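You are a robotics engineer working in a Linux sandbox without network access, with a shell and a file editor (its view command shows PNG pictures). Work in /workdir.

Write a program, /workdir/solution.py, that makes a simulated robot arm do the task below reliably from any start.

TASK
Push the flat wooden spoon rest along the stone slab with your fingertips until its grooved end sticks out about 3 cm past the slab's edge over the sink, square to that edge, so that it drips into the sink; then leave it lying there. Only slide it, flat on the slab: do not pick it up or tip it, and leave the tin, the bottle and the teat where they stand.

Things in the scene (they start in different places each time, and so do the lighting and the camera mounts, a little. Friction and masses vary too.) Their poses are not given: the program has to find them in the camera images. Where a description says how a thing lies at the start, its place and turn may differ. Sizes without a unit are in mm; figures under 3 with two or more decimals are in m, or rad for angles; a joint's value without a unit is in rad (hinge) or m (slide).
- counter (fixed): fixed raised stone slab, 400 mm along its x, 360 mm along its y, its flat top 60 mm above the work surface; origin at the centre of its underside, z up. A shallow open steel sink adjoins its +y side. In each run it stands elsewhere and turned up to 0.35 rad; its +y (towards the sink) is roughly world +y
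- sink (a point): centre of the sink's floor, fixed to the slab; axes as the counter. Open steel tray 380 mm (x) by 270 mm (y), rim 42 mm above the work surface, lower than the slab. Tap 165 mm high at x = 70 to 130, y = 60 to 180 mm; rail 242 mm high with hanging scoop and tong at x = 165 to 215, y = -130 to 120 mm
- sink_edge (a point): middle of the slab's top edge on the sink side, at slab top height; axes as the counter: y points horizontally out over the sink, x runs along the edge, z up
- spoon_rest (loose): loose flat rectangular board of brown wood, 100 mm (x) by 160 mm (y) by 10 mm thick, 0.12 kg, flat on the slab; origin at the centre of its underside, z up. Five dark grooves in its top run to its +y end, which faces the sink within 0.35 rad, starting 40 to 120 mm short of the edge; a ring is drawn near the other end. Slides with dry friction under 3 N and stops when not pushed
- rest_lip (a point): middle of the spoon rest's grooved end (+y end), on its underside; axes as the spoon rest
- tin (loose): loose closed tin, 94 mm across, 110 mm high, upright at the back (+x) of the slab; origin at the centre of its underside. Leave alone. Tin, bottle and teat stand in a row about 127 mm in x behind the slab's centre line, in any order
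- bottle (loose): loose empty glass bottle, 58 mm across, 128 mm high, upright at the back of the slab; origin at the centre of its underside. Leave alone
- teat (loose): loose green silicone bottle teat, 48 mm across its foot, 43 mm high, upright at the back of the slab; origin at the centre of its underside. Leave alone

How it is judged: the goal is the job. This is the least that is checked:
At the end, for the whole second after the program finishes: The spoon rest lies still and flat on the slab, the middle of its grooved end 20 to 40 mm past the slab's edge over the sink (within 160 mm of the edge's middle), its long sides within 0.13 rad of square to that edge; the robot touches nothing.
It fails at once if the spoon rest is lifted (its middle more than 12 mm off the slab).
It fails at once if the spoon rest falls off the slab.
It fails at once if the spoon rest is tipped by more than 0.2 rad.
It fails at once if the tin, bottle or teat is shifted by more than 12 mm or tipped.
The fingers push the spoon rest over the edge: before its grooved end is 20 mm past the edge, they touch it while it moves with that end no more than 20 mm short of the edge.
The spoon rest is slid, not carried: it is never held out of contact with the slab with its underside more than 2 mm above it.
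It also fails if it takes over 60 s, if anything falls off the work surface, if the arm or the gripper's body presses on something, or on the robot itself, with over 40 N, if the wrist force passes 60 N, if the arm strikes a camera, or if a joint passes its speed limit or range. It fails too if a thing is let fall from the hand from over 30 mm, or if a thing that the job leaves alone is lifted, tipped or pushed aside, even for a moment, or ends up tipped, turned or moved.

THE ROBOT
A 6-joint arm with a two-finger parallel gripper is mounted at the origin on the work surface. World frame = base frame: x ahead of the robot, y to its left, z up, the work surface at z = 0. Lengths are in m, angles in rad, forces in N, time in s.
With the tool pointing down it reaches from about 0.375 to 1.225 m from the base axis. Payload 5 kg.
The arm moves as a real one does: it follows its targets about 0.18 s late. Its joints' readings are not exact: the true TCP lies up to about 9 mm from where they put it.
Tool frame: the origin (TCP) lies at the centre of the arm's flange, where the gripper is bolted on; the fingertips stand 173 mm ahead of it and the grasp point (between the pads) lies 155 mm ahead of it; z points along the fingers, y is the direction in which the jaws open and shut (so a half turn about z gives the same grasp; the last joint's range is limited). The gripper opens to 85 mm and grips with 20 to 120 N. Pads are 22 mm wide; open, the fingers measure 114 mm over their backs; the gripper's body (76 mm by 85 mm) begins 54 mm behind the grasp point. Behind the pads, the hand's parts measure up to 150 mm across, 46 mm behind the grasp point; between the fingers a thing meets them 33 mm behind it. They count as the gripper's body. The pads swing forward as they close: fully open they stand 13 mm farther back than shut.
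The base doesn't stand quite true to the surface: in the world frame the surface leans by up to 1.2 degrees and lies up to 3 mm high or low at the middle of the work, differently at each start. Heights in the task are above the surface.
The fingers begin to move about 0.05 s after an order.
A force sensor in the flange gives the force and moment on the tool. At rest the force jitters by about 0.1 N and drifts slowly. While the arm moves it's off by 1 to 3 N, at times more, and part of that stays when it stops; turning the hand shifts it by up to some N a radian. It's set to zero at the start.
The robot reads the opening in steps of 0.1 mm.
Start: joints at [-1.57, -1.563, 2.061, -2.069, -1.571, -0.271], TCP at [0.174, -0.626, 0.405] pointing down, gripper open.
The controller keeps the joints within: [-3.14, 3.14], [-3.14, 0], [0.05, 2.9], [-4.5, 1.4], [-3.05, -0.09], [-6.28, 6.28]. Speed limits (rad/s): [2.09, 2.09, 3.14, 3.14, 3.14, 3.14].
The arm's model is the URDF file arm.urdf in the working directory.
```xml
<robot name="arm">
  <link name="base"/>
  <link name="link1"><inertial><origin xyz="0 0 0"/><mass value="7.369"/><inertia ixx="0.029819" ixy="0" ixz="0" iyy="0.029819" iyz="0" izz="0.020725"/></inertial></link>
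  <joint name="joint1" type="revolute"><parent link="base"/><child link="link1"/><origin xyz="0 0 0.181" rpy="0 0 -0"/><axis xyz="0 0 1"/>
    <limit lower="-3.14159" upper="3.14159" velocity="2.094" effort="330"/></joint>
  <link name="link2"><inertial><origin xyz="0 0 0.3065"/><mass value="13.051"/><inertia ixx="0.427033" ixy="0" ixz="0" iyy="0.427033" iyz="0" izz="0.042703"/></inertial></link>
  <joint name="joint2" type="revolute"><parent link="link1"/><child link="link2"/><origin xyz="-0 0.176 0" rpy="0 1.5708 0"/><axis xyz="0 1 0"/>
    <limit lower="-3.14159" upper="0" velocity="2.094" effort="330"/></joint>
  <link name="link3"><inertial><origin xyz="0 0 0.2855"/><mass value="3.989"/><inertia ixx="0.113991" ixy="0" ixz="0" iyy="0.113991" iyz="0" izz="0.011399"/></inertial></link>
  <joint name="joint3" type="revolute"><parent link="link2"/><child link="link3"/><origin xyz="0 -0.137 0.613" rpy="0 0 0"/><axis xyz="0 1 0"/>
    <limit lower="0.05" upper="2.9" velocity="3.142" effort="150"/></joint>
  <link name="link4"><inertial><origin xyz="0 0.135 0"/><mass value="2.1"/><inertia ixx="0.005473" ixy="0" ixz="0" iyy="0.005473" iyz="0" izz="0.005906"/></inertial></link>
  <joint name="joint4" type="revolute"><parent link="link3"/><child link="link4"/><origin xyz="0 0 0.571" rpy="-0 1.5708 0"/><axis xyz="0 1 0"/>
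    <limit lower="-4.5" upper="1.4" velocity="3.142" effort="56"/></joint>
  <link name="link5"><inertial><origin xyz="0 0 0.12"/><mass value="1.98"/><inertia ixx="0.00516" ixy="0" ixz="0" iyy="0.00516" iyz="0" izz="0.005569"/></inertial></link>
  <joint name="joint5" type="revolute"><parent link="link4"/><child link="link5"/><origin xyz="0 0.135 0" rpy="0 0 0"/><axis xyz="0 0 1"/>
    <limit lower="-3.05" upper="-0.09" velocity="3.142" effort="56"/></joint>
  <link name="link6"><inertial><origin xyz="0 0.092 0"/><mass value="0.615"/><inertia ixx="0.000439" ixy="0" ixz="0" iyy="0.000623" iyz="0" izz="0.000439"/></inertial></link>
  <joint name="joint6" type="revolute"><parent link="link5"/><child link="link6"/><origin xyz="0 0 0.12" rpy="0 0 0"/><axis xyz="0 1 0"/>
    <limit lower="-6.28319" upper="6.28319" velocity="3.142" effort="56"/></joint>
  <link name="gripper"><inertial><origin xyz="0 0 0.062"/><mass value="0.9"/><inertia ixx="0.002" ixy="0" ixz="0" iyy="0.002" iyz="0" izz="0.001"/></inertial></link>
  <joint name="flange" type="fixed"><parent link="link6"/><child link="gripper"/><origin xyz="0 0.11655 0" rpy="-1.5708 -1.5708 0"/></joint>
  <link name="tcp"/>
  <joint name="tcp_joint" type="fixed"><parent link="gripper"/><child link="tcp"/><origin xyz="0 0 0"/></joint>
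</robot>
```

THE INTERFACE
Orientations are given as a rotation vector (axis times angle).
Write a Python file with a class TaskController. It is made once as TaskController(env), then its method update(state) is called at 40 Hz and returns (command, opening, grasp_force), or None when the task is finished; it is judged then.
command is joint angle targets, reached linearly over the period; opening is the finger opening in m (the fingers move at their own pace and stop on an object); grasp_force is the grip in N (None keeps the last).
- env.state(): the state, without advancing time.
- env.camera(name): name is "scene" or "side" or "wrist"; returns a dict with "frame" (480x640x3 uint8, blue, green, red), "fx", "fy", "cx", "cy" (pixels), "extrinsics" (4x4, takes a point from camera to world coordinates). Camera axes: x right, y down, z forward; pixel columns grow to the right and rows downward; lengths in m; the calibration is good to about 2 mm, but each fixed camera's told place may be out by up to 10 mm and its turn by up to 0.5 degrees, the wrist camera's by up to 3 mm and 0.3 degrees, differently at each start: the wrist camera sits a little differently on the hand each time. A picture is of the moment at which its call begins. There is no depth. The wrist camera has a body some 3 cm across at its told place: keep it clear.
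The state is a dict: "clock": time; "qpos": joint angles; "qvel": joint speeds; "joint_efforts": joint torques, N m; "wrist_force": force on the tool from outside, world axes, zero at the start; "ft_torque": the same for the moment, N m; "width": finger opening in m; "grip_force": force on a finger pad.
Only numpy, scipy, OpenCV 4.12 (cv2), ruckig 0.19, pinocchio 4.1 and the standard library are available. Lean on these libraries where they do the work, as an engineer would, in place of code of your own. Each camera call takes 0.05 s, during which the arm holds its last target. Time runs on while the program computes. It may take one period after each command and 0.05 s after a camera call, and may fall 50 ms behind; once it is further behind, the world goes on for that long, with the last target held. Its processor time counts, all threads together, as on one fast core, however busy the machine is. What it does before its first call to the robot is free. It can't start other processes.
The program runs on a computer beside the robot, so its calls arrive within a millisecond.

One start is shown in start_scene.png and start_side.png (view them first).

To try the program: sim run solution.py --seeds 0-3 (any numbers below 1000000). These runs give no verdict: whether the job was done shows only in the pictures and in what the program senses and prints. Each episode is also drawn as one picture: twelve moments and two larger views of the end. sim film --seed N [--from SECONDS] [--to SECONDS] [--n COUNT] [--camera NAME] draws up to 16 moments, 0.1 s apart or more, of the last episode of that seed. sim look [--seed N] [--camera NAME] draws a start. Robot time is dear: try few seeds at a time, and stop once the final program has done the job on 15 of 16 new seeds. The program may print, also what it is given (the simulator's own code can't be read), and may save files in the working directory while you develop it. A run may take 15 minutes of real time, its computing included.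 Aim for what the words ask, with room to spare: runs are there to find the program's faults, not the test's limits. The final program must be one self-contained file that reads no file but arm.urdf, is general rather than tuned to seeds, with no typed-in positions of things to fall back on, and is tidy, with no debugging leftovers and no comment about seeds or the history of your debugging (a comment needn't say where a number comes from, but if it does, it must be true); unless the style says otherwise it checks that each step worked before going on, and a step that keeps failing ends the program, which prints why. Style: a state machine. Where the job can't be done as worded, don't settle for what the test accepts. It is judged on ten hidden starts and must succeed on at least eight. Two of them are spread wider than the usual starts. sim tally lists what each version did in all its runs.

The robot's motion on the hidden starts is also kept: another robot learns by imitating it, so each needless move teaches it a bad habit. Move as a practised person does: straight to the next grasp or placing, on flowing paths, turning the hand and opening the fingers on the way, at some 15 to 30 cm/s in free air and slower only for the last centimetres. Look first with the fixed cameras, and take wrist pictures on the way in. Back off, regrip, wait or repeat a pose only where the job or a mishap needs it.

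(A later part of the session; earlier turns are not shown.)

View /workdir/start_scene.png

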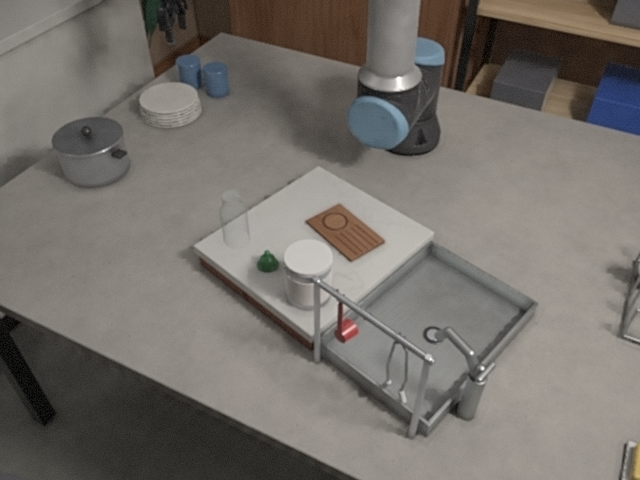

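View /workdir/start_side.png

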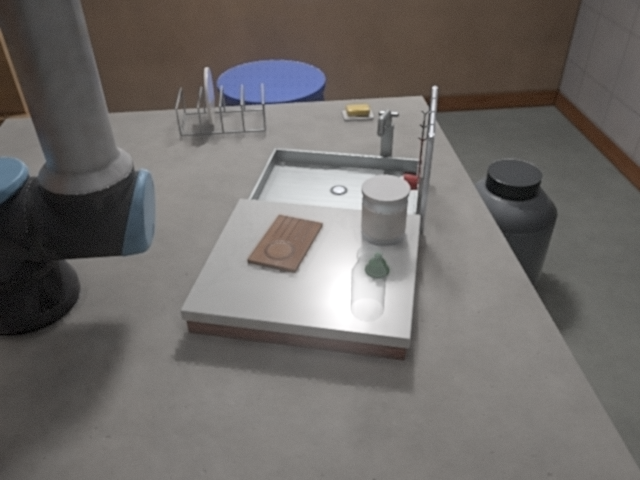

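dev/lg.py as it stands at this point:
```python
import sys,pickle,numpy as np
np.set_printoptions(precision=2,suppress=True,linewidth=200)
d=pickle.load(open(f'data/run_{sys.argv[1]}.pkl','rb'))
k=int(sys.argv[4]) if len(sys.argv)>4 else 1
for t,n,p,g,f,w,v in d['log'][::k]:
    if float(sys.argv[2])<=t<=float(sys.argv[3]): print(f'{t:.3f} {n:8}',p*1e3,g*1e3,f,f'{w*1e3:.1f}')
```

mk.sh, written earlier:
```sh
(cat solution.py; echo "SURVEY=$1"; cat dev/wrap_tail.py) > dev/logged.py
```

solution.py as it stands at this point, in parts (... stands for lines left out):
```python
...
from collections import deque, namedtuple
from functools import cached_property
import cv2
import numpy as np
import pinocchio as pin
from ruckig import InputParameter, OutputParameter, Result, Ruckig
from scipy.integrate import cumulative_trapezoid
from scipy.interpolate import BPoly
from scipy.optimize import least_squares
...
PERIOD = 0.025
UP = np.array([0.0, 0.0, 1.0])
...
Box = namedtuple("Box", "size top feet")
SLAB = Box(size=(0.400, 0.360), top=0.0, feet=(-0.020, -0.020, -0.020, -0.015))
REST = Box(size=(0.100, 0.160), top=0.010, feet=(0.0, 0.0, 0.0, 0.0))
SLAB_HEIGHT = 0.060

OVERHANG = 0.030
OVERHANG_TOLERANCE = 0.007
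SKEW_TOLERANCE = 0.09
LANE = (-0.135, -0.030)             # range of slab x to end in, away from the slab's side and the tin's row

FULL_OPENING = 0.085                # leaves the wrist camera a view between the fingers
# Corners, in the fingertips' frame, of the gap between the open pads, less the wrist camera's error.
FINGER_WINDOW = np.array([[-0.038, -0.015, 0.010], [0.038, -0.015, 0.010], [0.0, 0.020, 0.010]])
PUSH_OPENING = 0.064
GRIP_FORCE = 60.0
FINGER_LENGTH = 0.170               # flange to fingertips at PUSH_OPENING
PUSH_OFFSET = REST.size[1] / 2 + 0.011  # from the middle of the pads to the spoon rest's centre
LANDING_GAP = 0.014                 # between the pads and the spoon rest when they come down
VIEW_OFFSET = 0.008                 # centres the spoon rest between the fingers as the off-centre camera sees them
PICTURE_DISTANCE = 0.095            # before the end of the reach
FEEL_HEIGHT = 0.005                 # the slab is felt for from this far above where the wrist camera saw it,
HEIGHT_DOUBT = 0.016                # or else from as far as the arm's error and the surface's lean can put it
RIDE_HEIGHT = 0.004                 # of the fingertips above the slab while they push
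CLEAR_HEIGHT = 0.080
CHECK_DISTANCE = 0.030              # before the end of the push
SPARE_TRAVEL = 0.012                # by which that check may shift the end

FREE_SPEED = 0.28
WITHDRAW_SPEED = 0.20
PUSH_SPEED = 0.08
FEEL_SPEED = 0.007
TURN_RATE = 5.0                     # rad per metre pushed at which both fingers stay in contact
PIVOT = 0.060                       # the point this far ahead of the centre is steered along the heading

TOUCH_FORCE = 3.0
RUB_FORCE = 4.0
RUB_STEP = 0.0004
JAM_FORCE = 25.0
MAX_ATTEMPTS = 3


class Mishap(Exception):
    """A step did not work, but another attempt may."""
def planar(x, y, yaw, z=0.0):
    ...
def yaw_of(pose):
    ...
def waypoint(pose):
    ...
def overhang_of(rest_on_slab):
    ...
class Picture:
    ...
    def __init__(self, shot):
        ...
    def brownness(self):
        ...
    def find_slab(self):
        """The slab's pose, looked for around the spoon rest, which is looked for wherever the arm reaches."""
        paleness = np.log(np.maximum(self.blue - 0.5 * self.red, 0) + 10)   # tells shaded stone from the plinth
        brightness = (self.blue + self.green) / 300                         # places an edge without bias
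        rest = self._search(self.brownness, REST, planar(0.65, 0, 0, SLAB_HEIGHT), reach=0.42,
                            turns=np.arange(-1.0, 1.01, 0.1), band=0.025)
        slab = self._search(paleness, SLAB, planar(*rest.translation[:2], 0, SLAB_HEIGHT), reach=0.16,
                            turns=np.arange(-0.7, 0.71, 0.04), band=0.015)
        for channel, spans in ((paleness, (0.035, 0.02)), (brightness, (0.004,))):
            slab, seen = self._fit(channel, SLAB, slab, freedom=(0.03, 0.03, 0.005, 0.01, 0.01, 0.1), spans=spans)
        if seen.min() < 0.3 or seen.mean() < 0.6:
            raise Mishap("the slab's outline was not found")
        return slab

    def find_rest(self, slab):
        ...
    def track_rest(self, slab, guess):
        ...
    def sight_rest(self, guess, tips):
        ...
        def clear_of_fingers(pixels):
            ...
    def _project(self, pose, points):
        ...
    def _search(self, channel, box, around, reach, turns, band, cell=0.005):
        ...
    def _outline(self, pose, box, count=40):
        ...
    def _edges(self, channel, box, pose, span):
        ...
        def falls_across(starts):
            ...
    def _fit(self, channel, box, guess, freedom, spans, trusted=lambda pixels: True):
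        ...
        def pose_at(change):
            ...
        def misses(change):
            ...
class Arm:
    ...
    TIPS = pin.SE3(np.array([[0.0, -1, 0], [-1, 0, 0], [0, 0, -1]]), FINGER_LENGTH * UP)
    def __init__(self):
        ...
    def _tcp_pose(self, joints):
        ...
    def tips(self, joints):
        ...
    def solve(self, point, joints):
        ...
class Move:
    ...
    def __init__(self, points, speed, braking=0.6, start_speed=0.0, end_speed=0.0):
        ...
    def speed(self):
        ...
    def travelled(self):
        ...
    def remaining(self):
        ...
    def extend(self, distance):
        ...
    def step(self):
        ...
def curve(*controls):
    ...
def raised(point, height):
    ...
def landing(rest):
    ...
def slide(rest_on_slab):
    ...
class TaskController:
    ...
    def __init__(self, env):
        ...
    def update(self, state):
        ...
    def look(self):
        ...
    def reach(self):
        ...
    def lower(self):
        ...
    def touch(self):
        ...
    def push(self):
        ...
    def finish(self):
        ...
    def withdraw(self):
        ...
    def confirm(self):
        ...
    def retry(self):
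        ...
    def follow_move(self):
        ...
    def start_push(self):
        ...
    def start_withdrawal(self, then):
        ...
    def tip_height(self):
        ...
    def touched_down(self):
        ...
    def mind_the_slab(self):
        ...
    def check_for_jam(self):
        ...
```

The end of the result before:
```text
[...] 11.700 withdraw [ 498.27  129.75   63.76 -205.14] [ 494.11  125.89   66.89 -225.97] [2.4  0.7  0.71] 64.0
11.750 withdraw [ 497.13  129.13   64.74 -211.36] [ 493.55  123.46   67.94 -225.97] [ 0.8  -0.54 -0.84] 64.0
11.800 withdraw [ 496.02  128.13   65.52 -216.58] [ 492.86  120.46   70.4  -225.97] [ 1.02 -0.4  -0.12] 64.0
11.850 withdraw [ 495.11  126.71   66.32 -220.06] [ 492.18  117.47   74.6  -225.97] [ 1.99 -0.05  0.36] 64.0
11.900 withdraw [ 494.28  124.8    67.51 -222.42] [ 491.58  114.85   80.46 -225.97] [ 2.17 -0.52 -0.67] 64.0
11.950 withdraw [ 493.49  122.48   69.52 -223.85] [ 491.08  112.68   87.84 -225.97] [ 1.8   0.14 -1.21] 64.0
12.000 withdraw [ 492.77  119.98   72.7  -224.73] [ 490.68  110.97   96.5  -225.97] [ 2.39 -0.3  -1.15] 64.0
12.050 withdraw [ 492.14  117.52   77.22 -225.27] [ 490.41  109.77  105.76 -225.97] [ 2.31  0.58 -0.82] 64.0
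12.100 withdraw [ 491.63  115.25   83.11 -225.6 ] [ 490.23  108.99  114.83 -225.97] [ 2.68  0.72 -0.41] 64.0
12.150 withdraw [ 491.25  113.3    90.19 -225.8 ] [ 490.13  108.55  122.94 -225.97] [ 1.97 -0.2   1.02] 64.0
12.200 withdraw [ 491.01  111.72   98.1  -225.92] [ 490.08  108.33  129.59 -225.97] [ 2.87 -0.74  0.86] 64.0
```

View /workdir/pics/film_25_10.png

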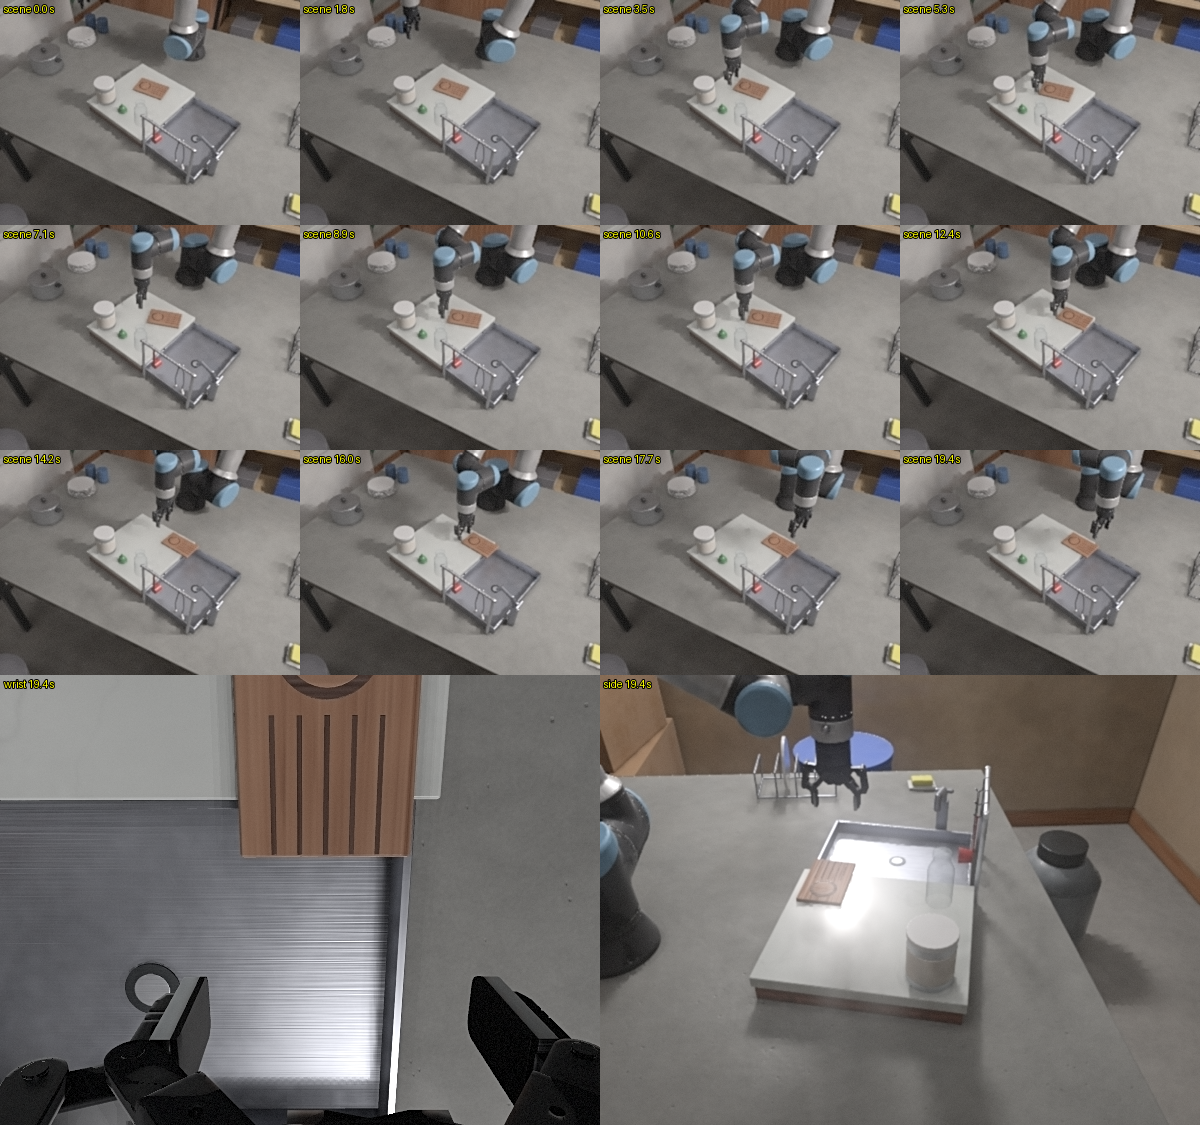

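```bash
cd /workdir; sed -i 's/^RUB_STEP = 0.0004/RUB_STEP = 0.001/; s/^LANE = (-0.135/LANE = (-0.125/' solution.py; sim run solution.py --seeds 100-107
```

```text
seed 100: ran (9.17 s)
  peaks (forces smoothed over 0.04 s; joint_speed as a share of its limit): {'wrist_N': 22.66, 'joint_speed': 0.31}
  printed:
    done: the spoon rest overhangs by 32.0 mm, -0.012 rad off square
seed 101: ran (9.17 s)
  peaks (forces smoothed over 0.04 s; joint_speed as a share of its limit): {'wrist_N': 15.57, 'joint_speed': 0.3}
  printed:
    done: the spoon rest overhangs by 30.0 mm, +0.010 rad off square
seed 102: ran (8.77 s, 0.05 s of it while the program computed)
  peaks (forces smoothed over 0.04 s; joint_speed as a share of its limit): {'wrist_N': 17.96, 'joint_speed': 0.29}
  printed:
    done: the spoon rest overhangs by 31.0 mm, -0.009 rad off square
seed 103: ran (9.12 s, 0.05 s of it while the program computed)
  peaks (forces smoothed over 0.04 s; joint_speed as a share of its limit): {'wrist_N': 12.97, 'joint_speed': 0.24}
  printed:
    done: the spoon rest overhangs by 29.4 mm, +0.015 rad off square
seed 104: ran (9.5 s)
  peaks (forces smoothed over 0.04 s; joint_speed as a share of its limit): {'wrist_N': 33.06, 'joint_speed': 0.39}
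  printed:
    done: the spoon rest overhangs by 30.8 mm, -0.004 rad off square
seed 105: ran (9.2 s)
  peaks (forces smoothed over 0.04 s; joint_speed as a share of its limit): {'wrist_N': 21.89, 'joint_speed': 0.29}
  printed:
    done: the spoon rest overhangs by 31.9 mm, +0.002 rad off square
seed 106: ran (8.8 s)
  peaks (forces smoothed over 0.04 s; joint_speed as a share of its limit): {'wrist_N': 13.49, 'joint_speed': 0.26}
  printed:
    done: the spoon rest overhangs by 31.8 mm, -0.006 rad off square
seed 107: ran (9.4 s)
  peaks (forces smoothed over 0.04 s; joint_speed as a share of its limit): {'wrist_N': 14.44, 'joint_speed': 0.23}
  printed:
    done: the spoon rest overhangs by 31.8 mm, -0.022 rad off square
seed 100 drawn, picture: /workdir/pics/film_34_100.png
seed 101 drawn, picture: /workdir/pics/film_34_101.png
seed 102 drawn, picture: /workdir/pics/film_34_102.png
seed 103 drawn, picture: /workdir/pics/film_34_103.png
seed 104 drawn, picture: /workdir/pics/film_34_104.png
seed 105 drawn, picture: /workdir/pics/film_34_105.png
seed 106 drawn, picture: /workdir/pics/film_34_106.png
seed 107 drawn, picture: /workdir/pics/film_34_107.png
8 run
```

```bash
cd /workdir; python3 -c "
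import cv2,numpy as np
t=[cv2.imread(f'pics/film_34_{s}.png') for s in range(100,108)]
t=[np.hstack([cv2.resize(i[:225,:300],(400,300)),cv2.resize(i[450:675,900:],(400,300)),i[760:1060,720:1120]]) for i in t]
cv2.imwrite('pics/a.png',np.vstack([np.hstack(t[k:k+2]) for k in range(0,8,2)]))"; sim film --seed 104 --from 2.6 --to 8.4 --n 16 --camera wrist
```

View /workdir/pics/a.png

View /workdir/pics/part_1_104.png

```text
picture: /workdir/pics/part_1_104.png
```

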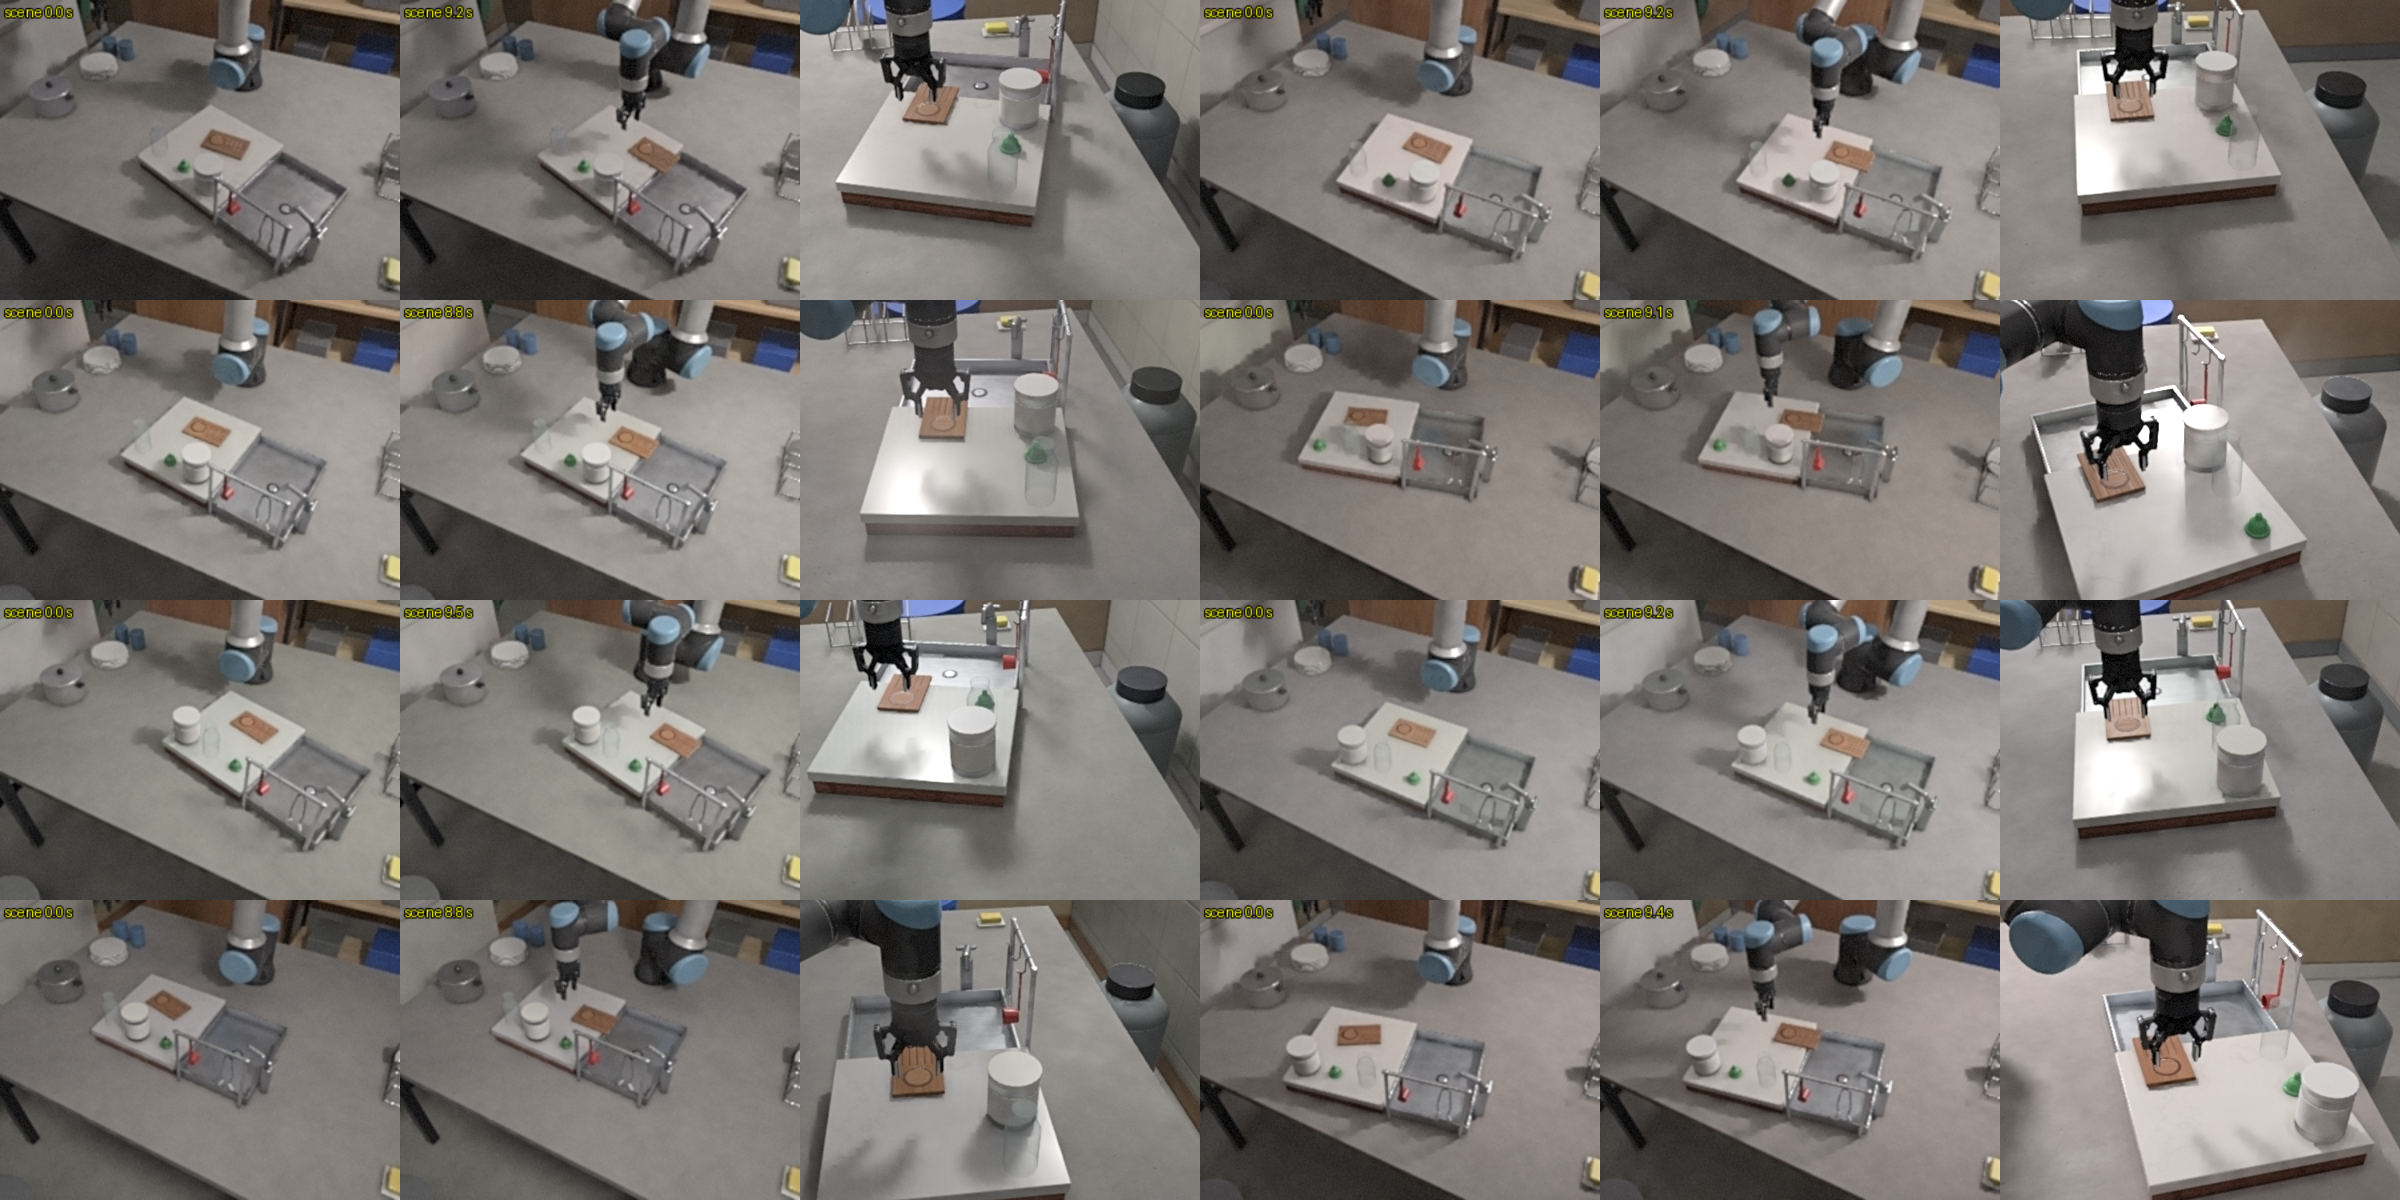

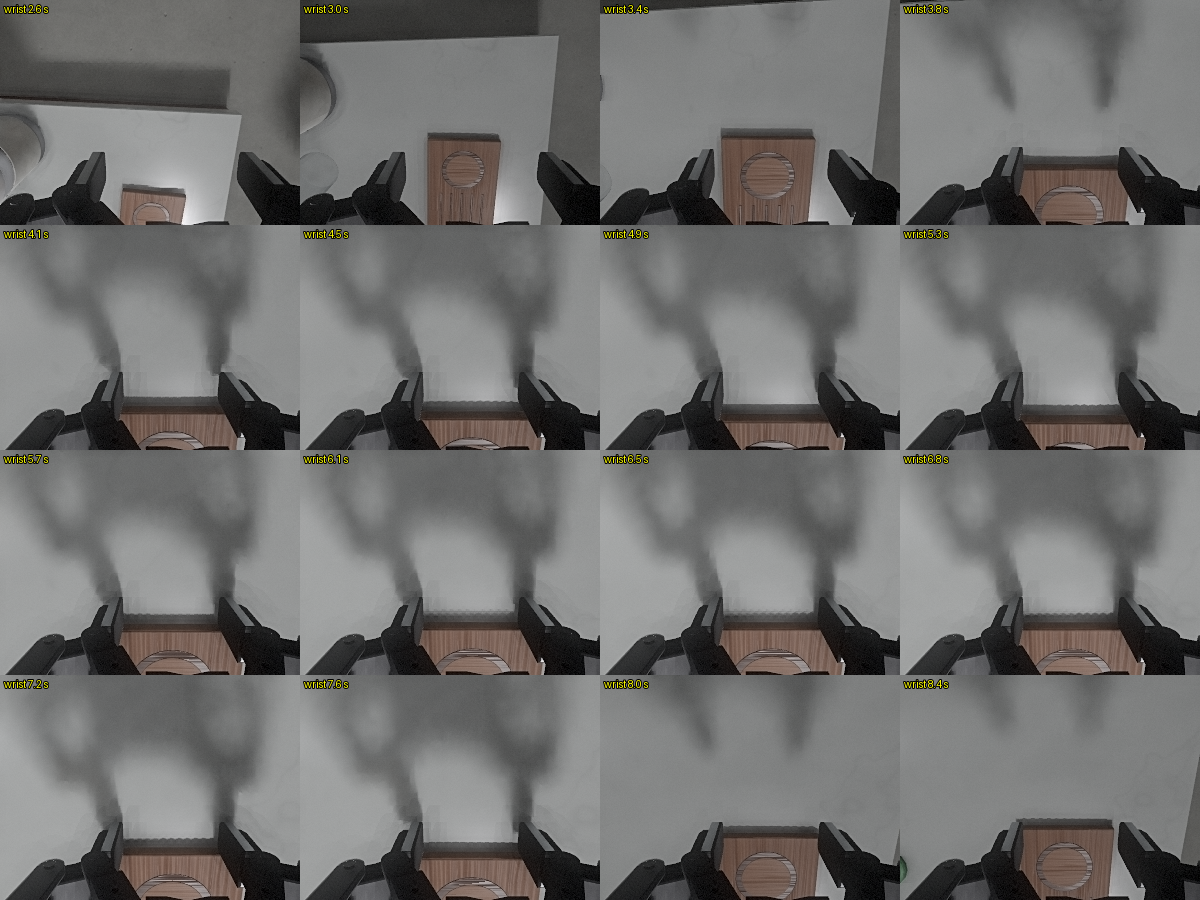

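```bash
cd /workdir; sh dev/mk.sh 0; sim run dev/logged.py --seeds 104 | tee dev/out.txt; python3 dev/lg.py $(awk '/ log /{print $2}' dev/out.txt) 0 9 | awk '{print}' > dev/l.txt; n=$(grep -n touch dev/l.txt | tail -1 | cut -d: -f1); sed -n "$((n-5)),$((n+8))p" dev/l.txt
python3 - <<'E'
import pickle,glob,os,numpy as np
d=pickle.load(open(max(glob.glob('data/run_*'),key=os.path.getmtime),'rb'))['log']
t=np.array([l[0] for l in d]);p=np.array([l[2][:3] for l in d]);v=np.linalg.norm(np.diff(p,axis=0),axis=1)/np.diff(t)
print(' '.join(f'{a:.1f}:{b*100:.0f}' for a,b in zip(t[::4],v[::4])))
print({n:round(max(np.linalg.norm(l[4]) for l in d if l[1]==n),1) for n in {l[1] for l in d}})
E
```

```text
seed 104: ran (9.5 s)
  peaks (forces smoothed over 0.04 s; joint_speed as a share of its limit): {'wrist_N': 33.06, 'joint_speed': 0.39}
  printed:
    0.00 end look cpu 76 slab [ 492.5  113.    60.  -266.5] 0.016 rest [-77.8  31.2   0.  -59.9]
    3.23 end reach cpu 26 slab [ 494.9  106.6   64.1 -269.8] 0.005 rest [-77.8  31.2   0.  -59.9]
    4.10 end lower cpu 0 slab [ 494.9  106.6   64.1 -269.8] 0.005 rest [-77.8  31.2   0.  -59.9]
    5.20 end touch cpu 2 slab [ 494.9  106.6   62.6 -269.8] 0.005 rest [-77.8  31.2   0.  -59.9]
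    6.47 end push cpu 19 slab [ 494.9  106.6   62.6 -269.8] 0.005 rest [-77.8  31.2   0.  -59.9]
    done: the spoon rest overhangs by 30.8 mm, -0.004 rad off square
    8.15 end confirm cpu 22 slab [ 494.9  106.6   62.6 -269.8] 0.005 rest [-72.3 130.8   0.   -4.3]
    log 9b79fb
seed 104 drawn, picture: /workdir/pics/film_35_104.png
1 run
5.075 touch    [ 394.23   58.09   63.81 -329.72] [ 394.22   58.09   62.41 -329.71] [-0.69 -1.24  0.18] 64.0
5.100 touch    [ 394.21   58.09   63.63 -329.72] [ 394.22   58.09   62.24 -329.71] [-0.54 -1.12 -0.23] 64.0
5.125 touch    [ 394.22   58.09   63.46 -329.72] [ 394.22   58.09   62.06 -329.71] [-0.63 -0.92  0.37] 64.0
5.150 touch    [ 394.22   58.09   63.28 -329.72] [ 394.22   58.09   61.89 -329.71] [-0.62 -1.25 -0.01] 64.0
5.175 touch    [ 394.22   58.09   63.11 -329.71] [ 394.22   58.09   61.71 -329.71] [-1.26 -0.71  1.64] 64.0
5.200 touch    [ 394.28   58.07   62.99 -329.71] [ 394.28   58.09   66.99 -329.71] [-6.85  0.32 16.07] 64.0
5.225 push     [ 394.35   58.04   62.92 -329.67] [ 394.32   58.19   66.99 -329.71] [-13.42   1.76  29.2 ] 64.0
5.250 push     [ 394.41   58.02   62.88 -329.62] [ 394.39   58.4    66.99 -329.71] [-19.91   3.01  40.76] 64.0
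5.275 push     [ 394.37   58.04   63.02 -329.62] [ 394.5    58.74   66.99 -329.71] [-11.28   1.73  20.02] 64.0
5.300 push     [ 394.26   58.1    63.34 -329.64] [ 394.66   59.19   67.   -329.71] [-1.34 -1.6  -0.51] 64.0
5.325 push     [ 394.23   58.18   63.83 -329.65] [ 394.85   59.77   67.   -329.71] [-1.62 -1.87 -0.34] 64.0
5.350 push     [ 394.25   58.23   64.38 -329.66] [ 395.09   60.46   67.   -329.71] [-0.73 -1.5   0.15] 64.0
5.375 push     [ 394.32   58.32   64.91 -329.65] [ 395.36   61.27   67.01 -329.71] [-0.92 -1.16  0.18] 64.0
5.400 push     [ 394.4    58.47   65.36 -329.67] [ 395.67   62.19   67.01 -329.71] [-0.24 -1.38  0.04] 64.0
0.0:0 0.1:0 0.2:2 0.3:7 0.5:13 0.6:20 0.7:25 0.8:27 0.8:28 0.9:28 1.1:28 1.1:28 1.2:28 1.4:28 1.4:28 1.6:28 1.6:28 1.8:28 1.9:28 1.9:28 2.0:28 2.1:28 2.2:28 2.4:28 2.5:28 2.5:28 2.6:27 2.8:26 2.9:24 3.0:23 3.0:20 3.1:19 3.3:15 3.4:13 3.5:15 3.6:15 3.7:14 3.8:12 3.9:9 4.0:7 4.1:4 4.2:2 4.3:1 4.4:1 4.5:1 4.6:1 4.7:1 4.8:1 4.9:1 5.0:1 5.1:1 5.2:0 5.3:2 5.4:2 5.5:3 5.6:5 5.7:6 5.8:7 5.9:8 6.0:8 6.1:8 6.2:8 6.3:8 6.4:8 6.5:7 6.7:6 6.8:7 6.8:7 7.0:6 7.0:4 7.2:2 7.2:1 7.3:0 7.5:2 7.5:5 7.7:10 7.8:14 7.8:17 8.0:15 8.1:10
{'lower': np.float64(2.3), 'push': np.float64(45.5), 'touch': np.float64(17.5), 'look': np.float64(0.0), 'reach': np.float64(4.5), 'confirm': np.float64(1.5), 'withdraw': np.float64(3.0), 'finish': np.float64(2.7)}
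```

```bash
cd /workdir; sed -i 's/^FEEL_SPEED = 0.007/FEEL_SPEED = 0.005                  # the arm is stiff: touching faster soon makes tens of newtons/' solution.py; sim run solution.py --seeds 200-207 | grep -v -e printed -e drawn
```

```text
seed 200: ran (8.52 s)
  peaks (forces smoothed over 0.04 s; joint_speed as a share of its limit): {'wrist_N': 13.45, 'joint_speed': 0.3}
    done: the spoon rest overhangs by 31.1 mm, +0.006 rad off square
seed 201: ran (9.2 s, 0.05 s of it while the program computed)
  peaks (forces smoothed over 0.04 s; joint_speed as a share of its limit): {'wrist_N': 12.43, 'joint_speed': 0.29}
    done: the spoon rest overhangs by 31.1 mm, -0.012 rad off square
seed 202: ran (9.25 s)
  peaks (forces smoothed over 0.04 s; joint_speed as a share of its limit): {'wrist_N': 11.07, 'joint_speed': 0.24}
    done: the spoon rest overhangs by 32.0 mm, -0.032 rad off square
seed 203: ran (8.12 s)
  peaks (forces smoothed over 0.04 s; joint_speed as a share of its limit): {'wrist_N': 14.94, 'joint_speed': 0.28}
    done: the spoon rest overhangs by 31.9 mm, -0.001 rad off square
seed 204: ran (9.5 s)
  peaks (forces smoothed over 0.04 s; joint_speed as a share of its limit): {'wrist_N': 12.85, 'joint_speed': 0.3}
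    done: the spoon rest overhangs by 31.0 mm, +0.002 rad off square
seed 205: ran (9.87 s)
  peaks (forces smoothed over 0.04 s; joint_speed as a share of its limit): {'wrist_N': 9.3, 'joint_speed': 0.31}
    done: the spoon rest overhangs by 29.4 mm, -0.004 rad off square
seed 206: ran (8.97 s)
  peaks (forces smoothed over 0.04 s; joint_speed as a share of its limit): {'wrist_N': 9.87, 'joint_speed': 0.27}
    done: the spoon rest overhangs by 31.4 mm, -0.015 rad off square
seed 207: ran (9.27 s)
  peaks (forces smoothed over 0.04 s; joint_speed as a share of its limit): {'wrist_N': 12.8, 'joint_speed': 0.28}
    done: the spoon rest overhangs by 29.7 mm, +0.010 rad off square
8 run
```

```bash
cd /workdir; sim run solution.py --seeds 208-215 | grep -v -e printed -e drawn; python3 -c "
import cv2,numpy as np,glob
t=[cv2.imread(glob.glob(f'pics/film_*_{s}.png')[0]) for s in range(200,216)]
t=[np.hstack([cv2.resize(i[60:210,60:280],(330,225)),cv2.resize(i[510:660,960:1180],(330,225))]) for i in t]
t+=[t[0]*0]*2
cv2.imwrite('pics/a.png',np.vstack([np.hstack(t[k:k+3]) for k in range(0,18,3)]))"; sim tally; sed -n '130,$p' solution.py | head -175; awk 'length>120' solution.py; grep -n -i -e dbg -e DEV -e seed solution.py
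```

View /workdir/pics/a.png

```text
seed 208: ran (9.8 s)
  peaks (forces smoothed over 0.04 s; joint_speed as a share of its limit): {'wrist_N': 7.63, 'joint_speed': 0.24}
    done: the spoon rest overhangs by 31.3 mm, -0.013 rad off square
seed 209: ran (9.3 s, 0.05 s of it while the program computed)
  peaks (forces smoothed over 0.04 s; joint_speed as a share of its limit): {'wrist_N': 13.6, 'joint_speed': 0.28}
    done: the spoon rest overhangs by 31.2 mm, -0.000 rad off square
seed 210: ran (9.0 s)
  peaks (forces smoothed over 0.04 s; joint_speed as a share of its limit): {'wrist_N': 8.57, 'joint_speed': 0.34}
    done: the spoon rest overhangs by 31.3 mm, -0.001 rad off square
seed 211: ran (9.12 s)
  peaks (forces smoothed over 0.04 s; joint_speed as a share of its limit): {'wrist_N': 13.26, 'joint_speed': 0.29}
    done: the spoon rest overhangs by 32.4 mm, -0.009 rad off square
seed 212: ran (9.25 s)
  peaks (forces smoothed over 0.04 s; joint_speed as a share of its limit): {'wrist_N': 8.29, 'joint_speed': 0.24}
    done: the spoon rest overhangs by 31.6 mm, -0.008 rad off square
seed 213: ran (9.25 s)
  peaks (forces smoothed over 0.04 s; joint_speed as a share of its limit): {'wrist_N': 13.03, 'joint_speed': 0.29}
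    done: the spoon rest overhangs by 30.2 mm, -0.004 rad off square
seed 214: ran (9.3 s)
  peaks (forces smoothed over 0.04 s; joint_speed as a share of its limit): {'wrist_N': 12.16, 'joint_speed': 0.3}
    done: the spoon rest overhangs by 30.4 mm, -0.001 rad off square
seed 215: ran (9.25 s)
  peaks (forces smoothed over 0.04 s; joint_speed as a share of its limit): {'wrist_N': 11.11, 'joint_speed': 0.24}
    done: the spoon rest overhangs by 31.2 mm, -0.010 rad off square
8 run
version 1, dev/grab.py: 8 runs, on seeds 0-7; peak wrist force 0 N, highest fall 0 mm, largest shift of a thing to be left alone 0 mm
version 2, dev/logged.py: 2 runs, on seeds 0-1; peak wrist force 45 N, highest fall 0 mm, largest shift of a thing to be left alone 0 mm
version 3, dev/logged.py: 4 runs, on seeds 0-3; peak wrist force 19 N, highest fall 0 mm, largest shift of a thing to be left alone 0 mm
version 4, dev/logged.py: 5 runs, on seeds 3-7; peak wrist force 63 N, highest fall 0 mm, largest shift of a thing to be left alone 0 mm
version 5, dev/logged.py: 4 runs, on seeds 7-10; peak wrist force 25 N, highest fall 0 mm, largest shift of a thing to be left alone 0 mm
version 6, dev/stress.py: 2 runs, on seeds 5,10; peak wrist force 62 N, highest fall 0 mm, largest shift of a thing to be left alone 0 mm
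version 7, dev/stress.py: 1 runs, on seeds 5; peak wrist force 35 N, highest fall 0 mm, largest shift of a thing to be left alone 0 mm
version 8, solution.py: 8 runs, on seeds 100-107; peak wrist force 33 N, highest fall 0 mm, largest shift of a thing to be left alone 0 mm
version 9, dev/logged.py: 1 runs, on seeds 104; peak wrist force 33 N, highest fall 0 mm, largest shift of a thing to be left alone 0 mm
version 10, solution.py as it stands: 16 runs, on seeds 200-215; peak wrist force 15 N, highest fall 0 mm, largest shift of a thing to be left alone 0 mm
            raise Mishap("the spoon rest's outline was not found")
        return slab.actInv(rest)

    def sight_rest(self, guess, tips):
        """The spoon rest's pose in the world as seen past the open fingers, and whether its width told its height."""
        window = self._project(tips, FINGER_WINDOW)
        low, high = window.min(axis=0), window.max(axis=0)

        def clear_of_fingers(pixels):
            return (pixels[:, 1] < low[1]) | np.all((pixels > low) & (pixels < high), axis=1)

        rest, _ = self._fit(self.brownness, REST, guess, freedom=(0.03, 0.03, 0, 0, 0, 0.1),
                               spans=(0.04, 0.012), trusted=clear_of_fingers)
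        scaled, seen = self._fit(self.brownness, REST, rest, freedom=(0.03, 0.03, 0.01, 0, 0, 0.1),
                                        spans=(0.007, 0.003), trusted=clear_of_fingers)
        if seen[2] < 0.4 or seen[:2].max() < 0.2:
            raise Mishap("the wrist camera did not see the spoon rest's near end")
        if seen[:2].min() > 0.07 and abs(rest.actInv(scaled).translation[2]) < HEIGHT_DOUBT:
            return scaled, True
        return rest, False

    def _project(self, pose, points):
        in_camera = self.camera.actInv(pose)
        rays = (points @ in_camera.rotation.T + in_camera.translation) @ self.intrinsics.T
        return rays[:, :2] / rays[:, 2:]

    def _search(self, channel, box, around, reach, turns, band, cell=0.005):
        """Coarse pose, in the plane of `around`, of the rectangle whose rim stands out most from its surroundings."""
        rim, margin = round(band / cell), round(reach / cell)
        template = np.full([round(side / cell) + 2 * rim for side in box.size[::-1]], -1, np.float32)
        template[rim:-rim, rim:-rim] = 1
        template[2 * rim:-2 * rim, 2 * rim:-2 * rim] = 0
        template[template > 0] /= np.sum(template > 0)
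        template[template < 0] /= np.sum(template < 0)
        height, width = (side + 2 * margin for side in template.shape)
        cells = np.array([[cell, 0, -cell * (width - 1) / 2], [0, cell, -cell * (height - 1) / 2], [0, 0, 1]])
        candidates = []
        for turn in turns:
            frame = around * planar(0, 0, turn)
            homography = self.intrinsics @ self.camera.actInv(frame).homogeneous[:3, [0, 1, 3]] @ cells
            plan_view = cv2.warpPerspective(channel, homography, (width, height), borderMode=cv2.BORDER_REPLICATE,
                                            flags=cv2.INTER_LINEAR | cv2.WARP_INVERSE_MAP)
            _, score, _, (column, row) = cv2.minMaxLoc(cv2.matchTemplate(plan_view, template, cv2.TM_CCORR))
            candidates.append((score, frame * planar((column - margin) * cell, (row - margin) * cell, 0)))
        return max(candidates, key=lambda candidate: candidate[0])[1]

    def _outline(self, pose, box, count=40):
        """Points along the -x, +x, -y and +y sides of a box's silhouette, and their anticlockwise directions."""
        eye = pose.actInv(self.camera.translation)
        points, tangents = [], []
        for (axis, sign), foot in zip(((0, -1), (0, 1), (1, -1), (1, 1)), box.feet):
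            side = np.zeros((count, 3))
            side[:, axis] = sign * box.size[axis] / 2
            side[:, 1 - axis] = np.linspace(-0.47, 0.47, count) * box.size[1 - axis]
            side[:, 2] = foot if sign * eye[axis] > box.size[axis] / 2 else box.top
            points.append(side)
            tangents.append(np.tile(np.cross(UP, sign * np.eye(3)[axis]), (count, 1)))
        return np.vstack(points), np.vstack(tangents)

    def _edges(self, channel, box, pose, span):
        """Look across a box's silhouette, `span` either way, for the places where `channel` falls going outwards.

        Returns the silhouette's points, the pixels found for them, the outward directions and the falls there.
        """
        points, tangents = self._outline(pose, box)
        pixels = self._project(pose, points)
        along = self._project(pose, points + span * tangents) - pixels
        lengths = np.linalg.norm(along, axis=1, keepdims=True)
        outward = along[:, ::-1] * [-1, 1] / lengths
        reach = max(2.5, lengths.mean())
        offsets = np.arange(-reach, reach, 0.25)

        def falls_across(starts):
            places = (starts[:, None] + offsets[:, None] * outward[:, None]).astype(np.float32)
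            inner, outer = (cv2.remap(channel, places + side * outward[:, None].astype(np.float32), None,
                                      cv2.INTER_LINEAR, borderMode=cv2.BORDER_REPLICATE) for side in (-1, 1))
            # Only a fall to a new low counts, so that a highlight beyond the edge makes no second edge.
            lowest = np.minimum.accumulate(inner, axis=1)
            return cv2.GaussianBlur(np.maximum(lowest - outer, 0), (9, 1), 2)

        # A shaded face has an upper edge too: matching both keeps it from being taken for the foot.
        falls = falls_across(pixels)
        upper_falls = falls_across(self._project(pose, points * [1, 1, 0] + box.top * UP))
        best = np.argmax(falls + 0.7 * upper_falls, axis=1)
        return points, pixels + offsets[best, None] * outward, outward, falls[np.arange(len(best)), best]

    def _fit(self, channel, box, guess, freedom, spans, trusted=lambda pixels: True):
        """Fit a box's silhouette to the edges in `channel`, in one round for each of the search `spans`.

        `freedom` is how far the pose may be from `guess` (along x, y and z, then about them).
        Returns the pose, and the share of each side that agrees with it.
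        """
        def pose_at(change):
            change = change * freedom
            return guess * pin.SE3(pin.exp3(change[3:]), change[:3])

        def misses(change):
            return np.sum((self._project(pose_at(change), points) - edges) * outward, axis=1)

        change = np.zeros(6)
        pixels_per_metre = self.intrinsics[0, 0] / np.linalg.norm(self.camera.actInv(guess).translation)
        for span in spans:
            points, edges, outward, falls = self._edges(channel, box, pose_at(change), span)
            found = (falls > 0.04) & trusted(edges)
            change = least_squares(lambda c: np.append(misses(c)[found], 0.5 * c), change, loss="cauchy",
                                   f_scale=max(1.5, span * pixels_per_metre / 6), max_nfev=25, ftol=1e-4).x
        agreeing = found & (np.abs(misses(change)) < 2.5)
        return pose_at(change), agreeing.reshape(4, -1).mean(axis=1)


class Arm:
    """Kinematics of the point between the fingertips. At yaw 0 the hand pushes along +y, its camera trailing."""

    TIPS = pin.SE3(np.array([[0.0, -1, 0], [-1, 0, 0], [0, 0, -1]]), FINGER_LENGTH * UP)

    def __init__(self):
        self.model = pin.buildModelFromUrdf("arm.urdf")
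        self.data = self.model.createData()
        self.tcp = self.model.getFrameId("tcp")

    def _tcp_pose(self, joints):
        pin.framesForwardKinematics(self.model, self.data, joints)
        return self.data.oMf[self.tcp]

    def tips(self, joints):
        return self._tcp_pose(np.asarray(joints, float)) * self.TIPS

    def solve(self, point, joints):
        """Joint angles near `joints` that put the fingertips at the waypoint (x, y, z, yaw), pointing down."""
        x, y, z, yaw = point
        goal = planar(x, y, yaw, z) * self.TIPS.inverse()
        for _ in range(20):
            error = pin.log6(self._tcp_pose(joints).actInv(goal)).vector
            if np.linalg.norm(error) < 1e-6:
                if np.all(joints > self.model.lowerPositionLimit) and np.all(joints < self.model.upperPositionLimit):
                    return joints
                break
            jacobian = pin.computeFrameJacobian(self.model, self.data, joints, self.tcp)
            joints = joints + np.linalg.lstsq(jacobian, error, rcond=1e-4)[0]
        raise Mishap("the path leaves the arm's reach")


class Move:
    """Jerk-limited travel along a path of waypoints (x, y, z, yaw)."""

    def __init__(self, points, speed, braking=0.6, start_speed=0.0, end_speed=0.0):
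        self.points = points
        self.distances = np.append(0, np.cumsum(np.linalg.norm(np.diff(points[:, :3], axis=0), axis=1)))
        self.ruckig, self.input, self.output = Ruckig(1, PERIOD), InputParameter(1), OutputParameter(1)
        self.input.current_velocity = [start_speed]
        self.input.target_position, self.input.target_velocity = [self.distances[-1]], [end_speed]
        self.input.max_velocity, self.input.max_jerk = [speed], [6.0]
        self.input.max_acceleration, self.input.min_acceleration = [2.5 * speed], [-braking]
        self.done = False

    @property
    def speed(self):
        return self.input.current_velocity[0]

    @property
    def travelled(self):
        return self.input.current_position[0]

    @property
    def remaining(self):
        return self.input.target_position[0] - self.travelled

    def extend(self, distance):
        """Shift the end of the travel along the path."""
        self.input.target_position = [min(self.input.target_position[0] + distance, self.distances[-1])]
        self.done = False

    def step(self):
        if not self.done:
            self.done = self.ruckig.update(self.input, self.output) != Result.Working
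```

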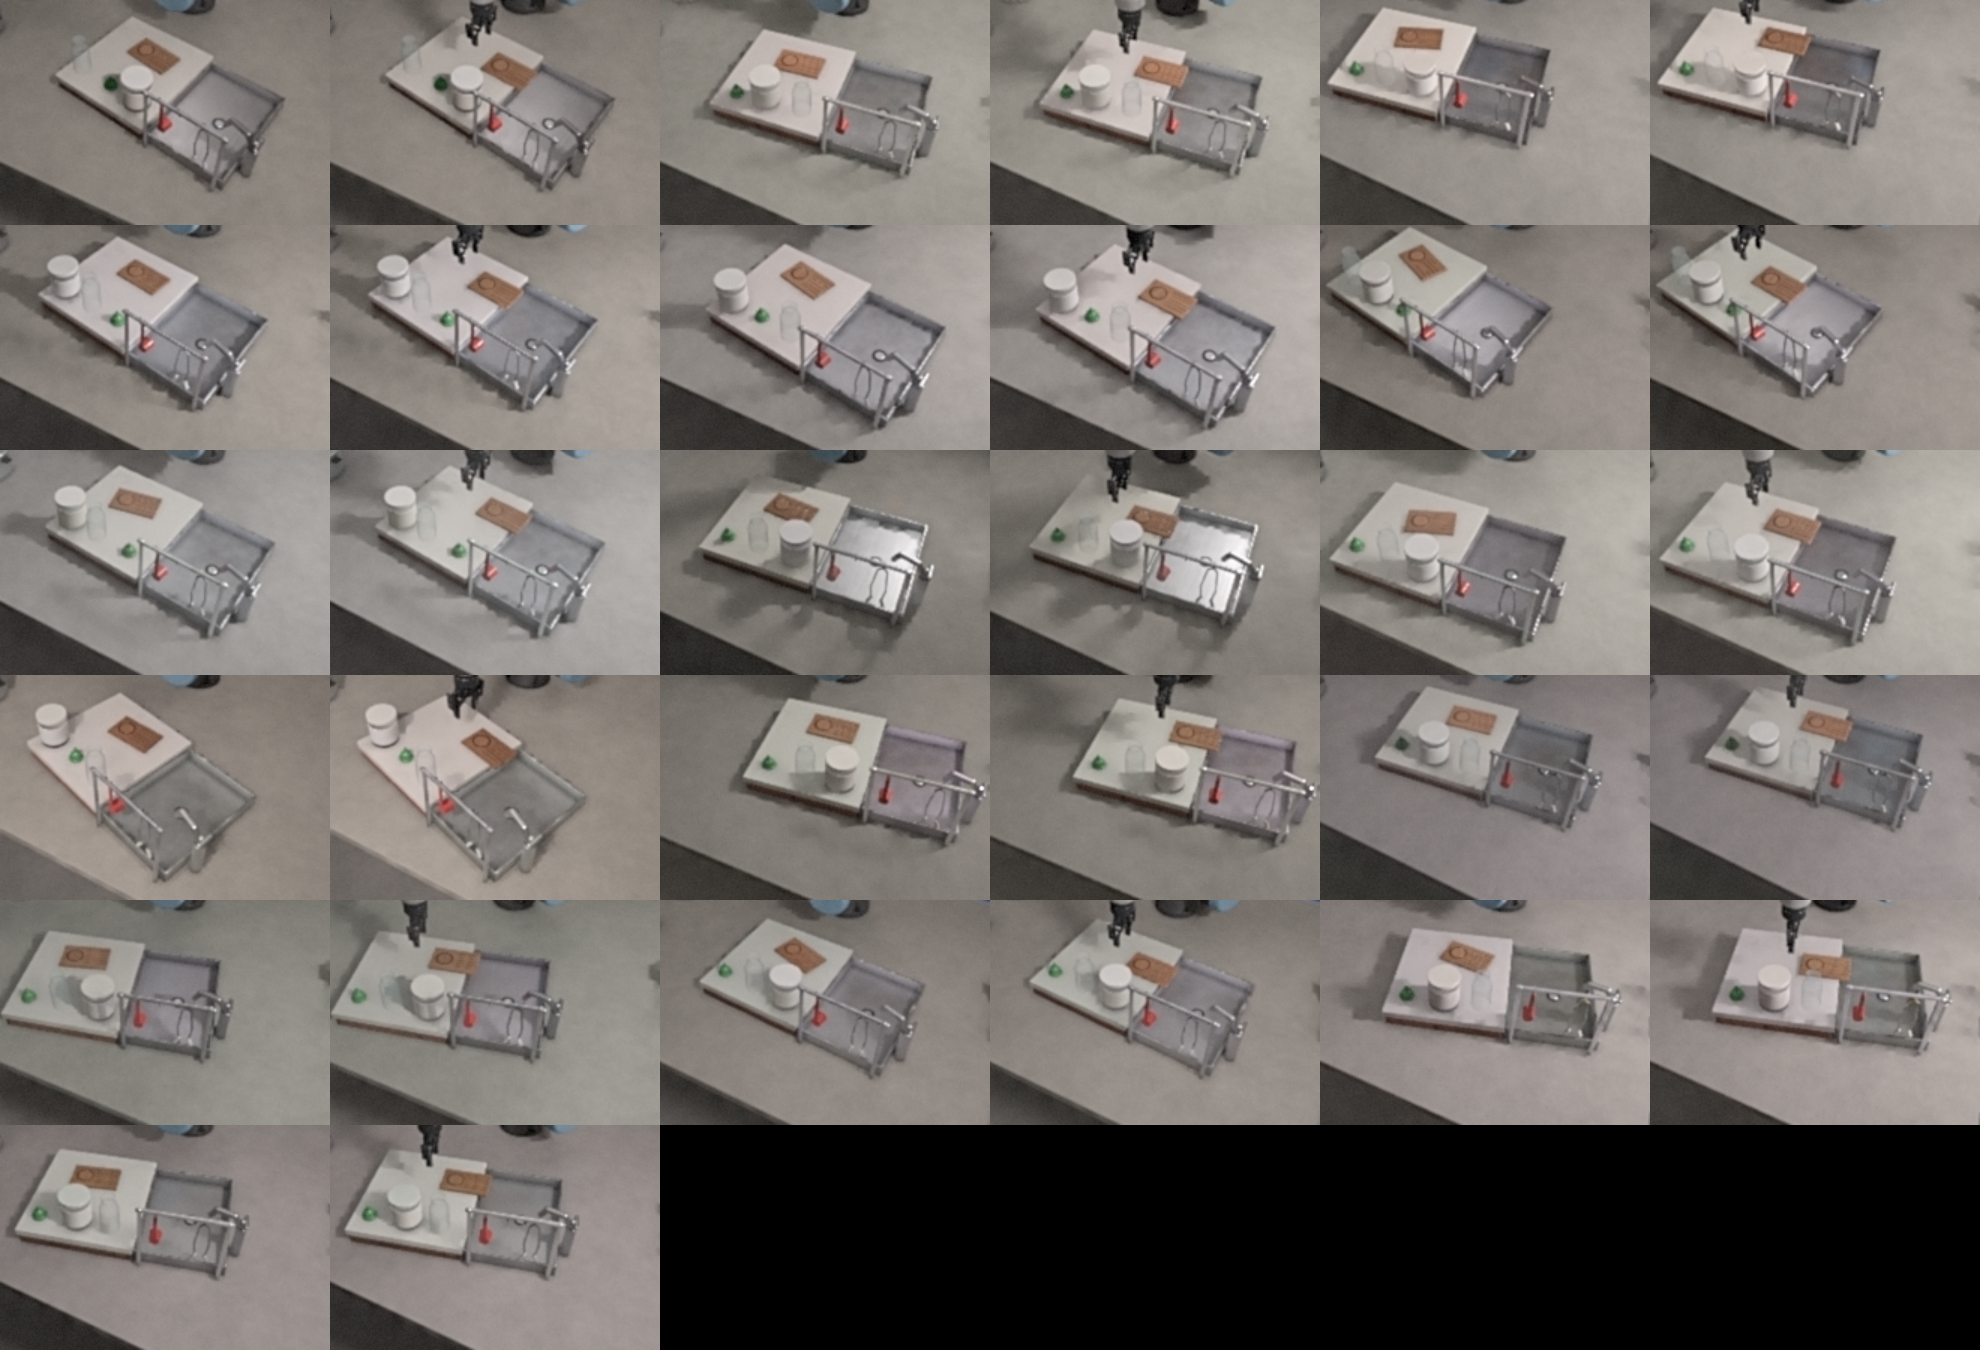

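```bash
cd /workdir; cp solution.py dev/tested.py; sed -i 's/^ *spans=(0.04, 0.012), trusted/                            spans=(0.04, 0.012), trusted/; s/^ *spans=(0.007, 0.003), trusted/                                 spans=(0.007, 0.003), trusted/; s/which is looked for wherever the arm reaches/which is looked for all over the work area/' solution.py; diff dev/tested.py solution.py; python3 -c "
import ast
def d(f):
    t=ast.parse(open(f).read())
    for n in ast.walk(t):
        if isinstance(n,ast.FunctionDef) and ast.get_docstring(n): n.body=n.body[1:]
    return ast.dump(t)
print('same code:',d('solution.py')==d('dev/tested.py'))"
```

```text
107c107
<         """The slab's pose, looked for around the spoon rest, which is looked for wherever the arm reaches."""
---
>         """The slab's pose, looked for around the spoon rest, which is looked for all over the work area."""
142c142
<                                spans=(0.04, 0.012), trusted=clear_of_fingers)
---
>                             spans=(0.04, 0.012), trusted=clear_of_fingers)
144c144
<                                         spans=(0.007, 0.003), trusted=clear_of_fingers)
---
>                                  spans=(0.007, 0.003), trusted=clear_of_fingers)
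same code: True
```

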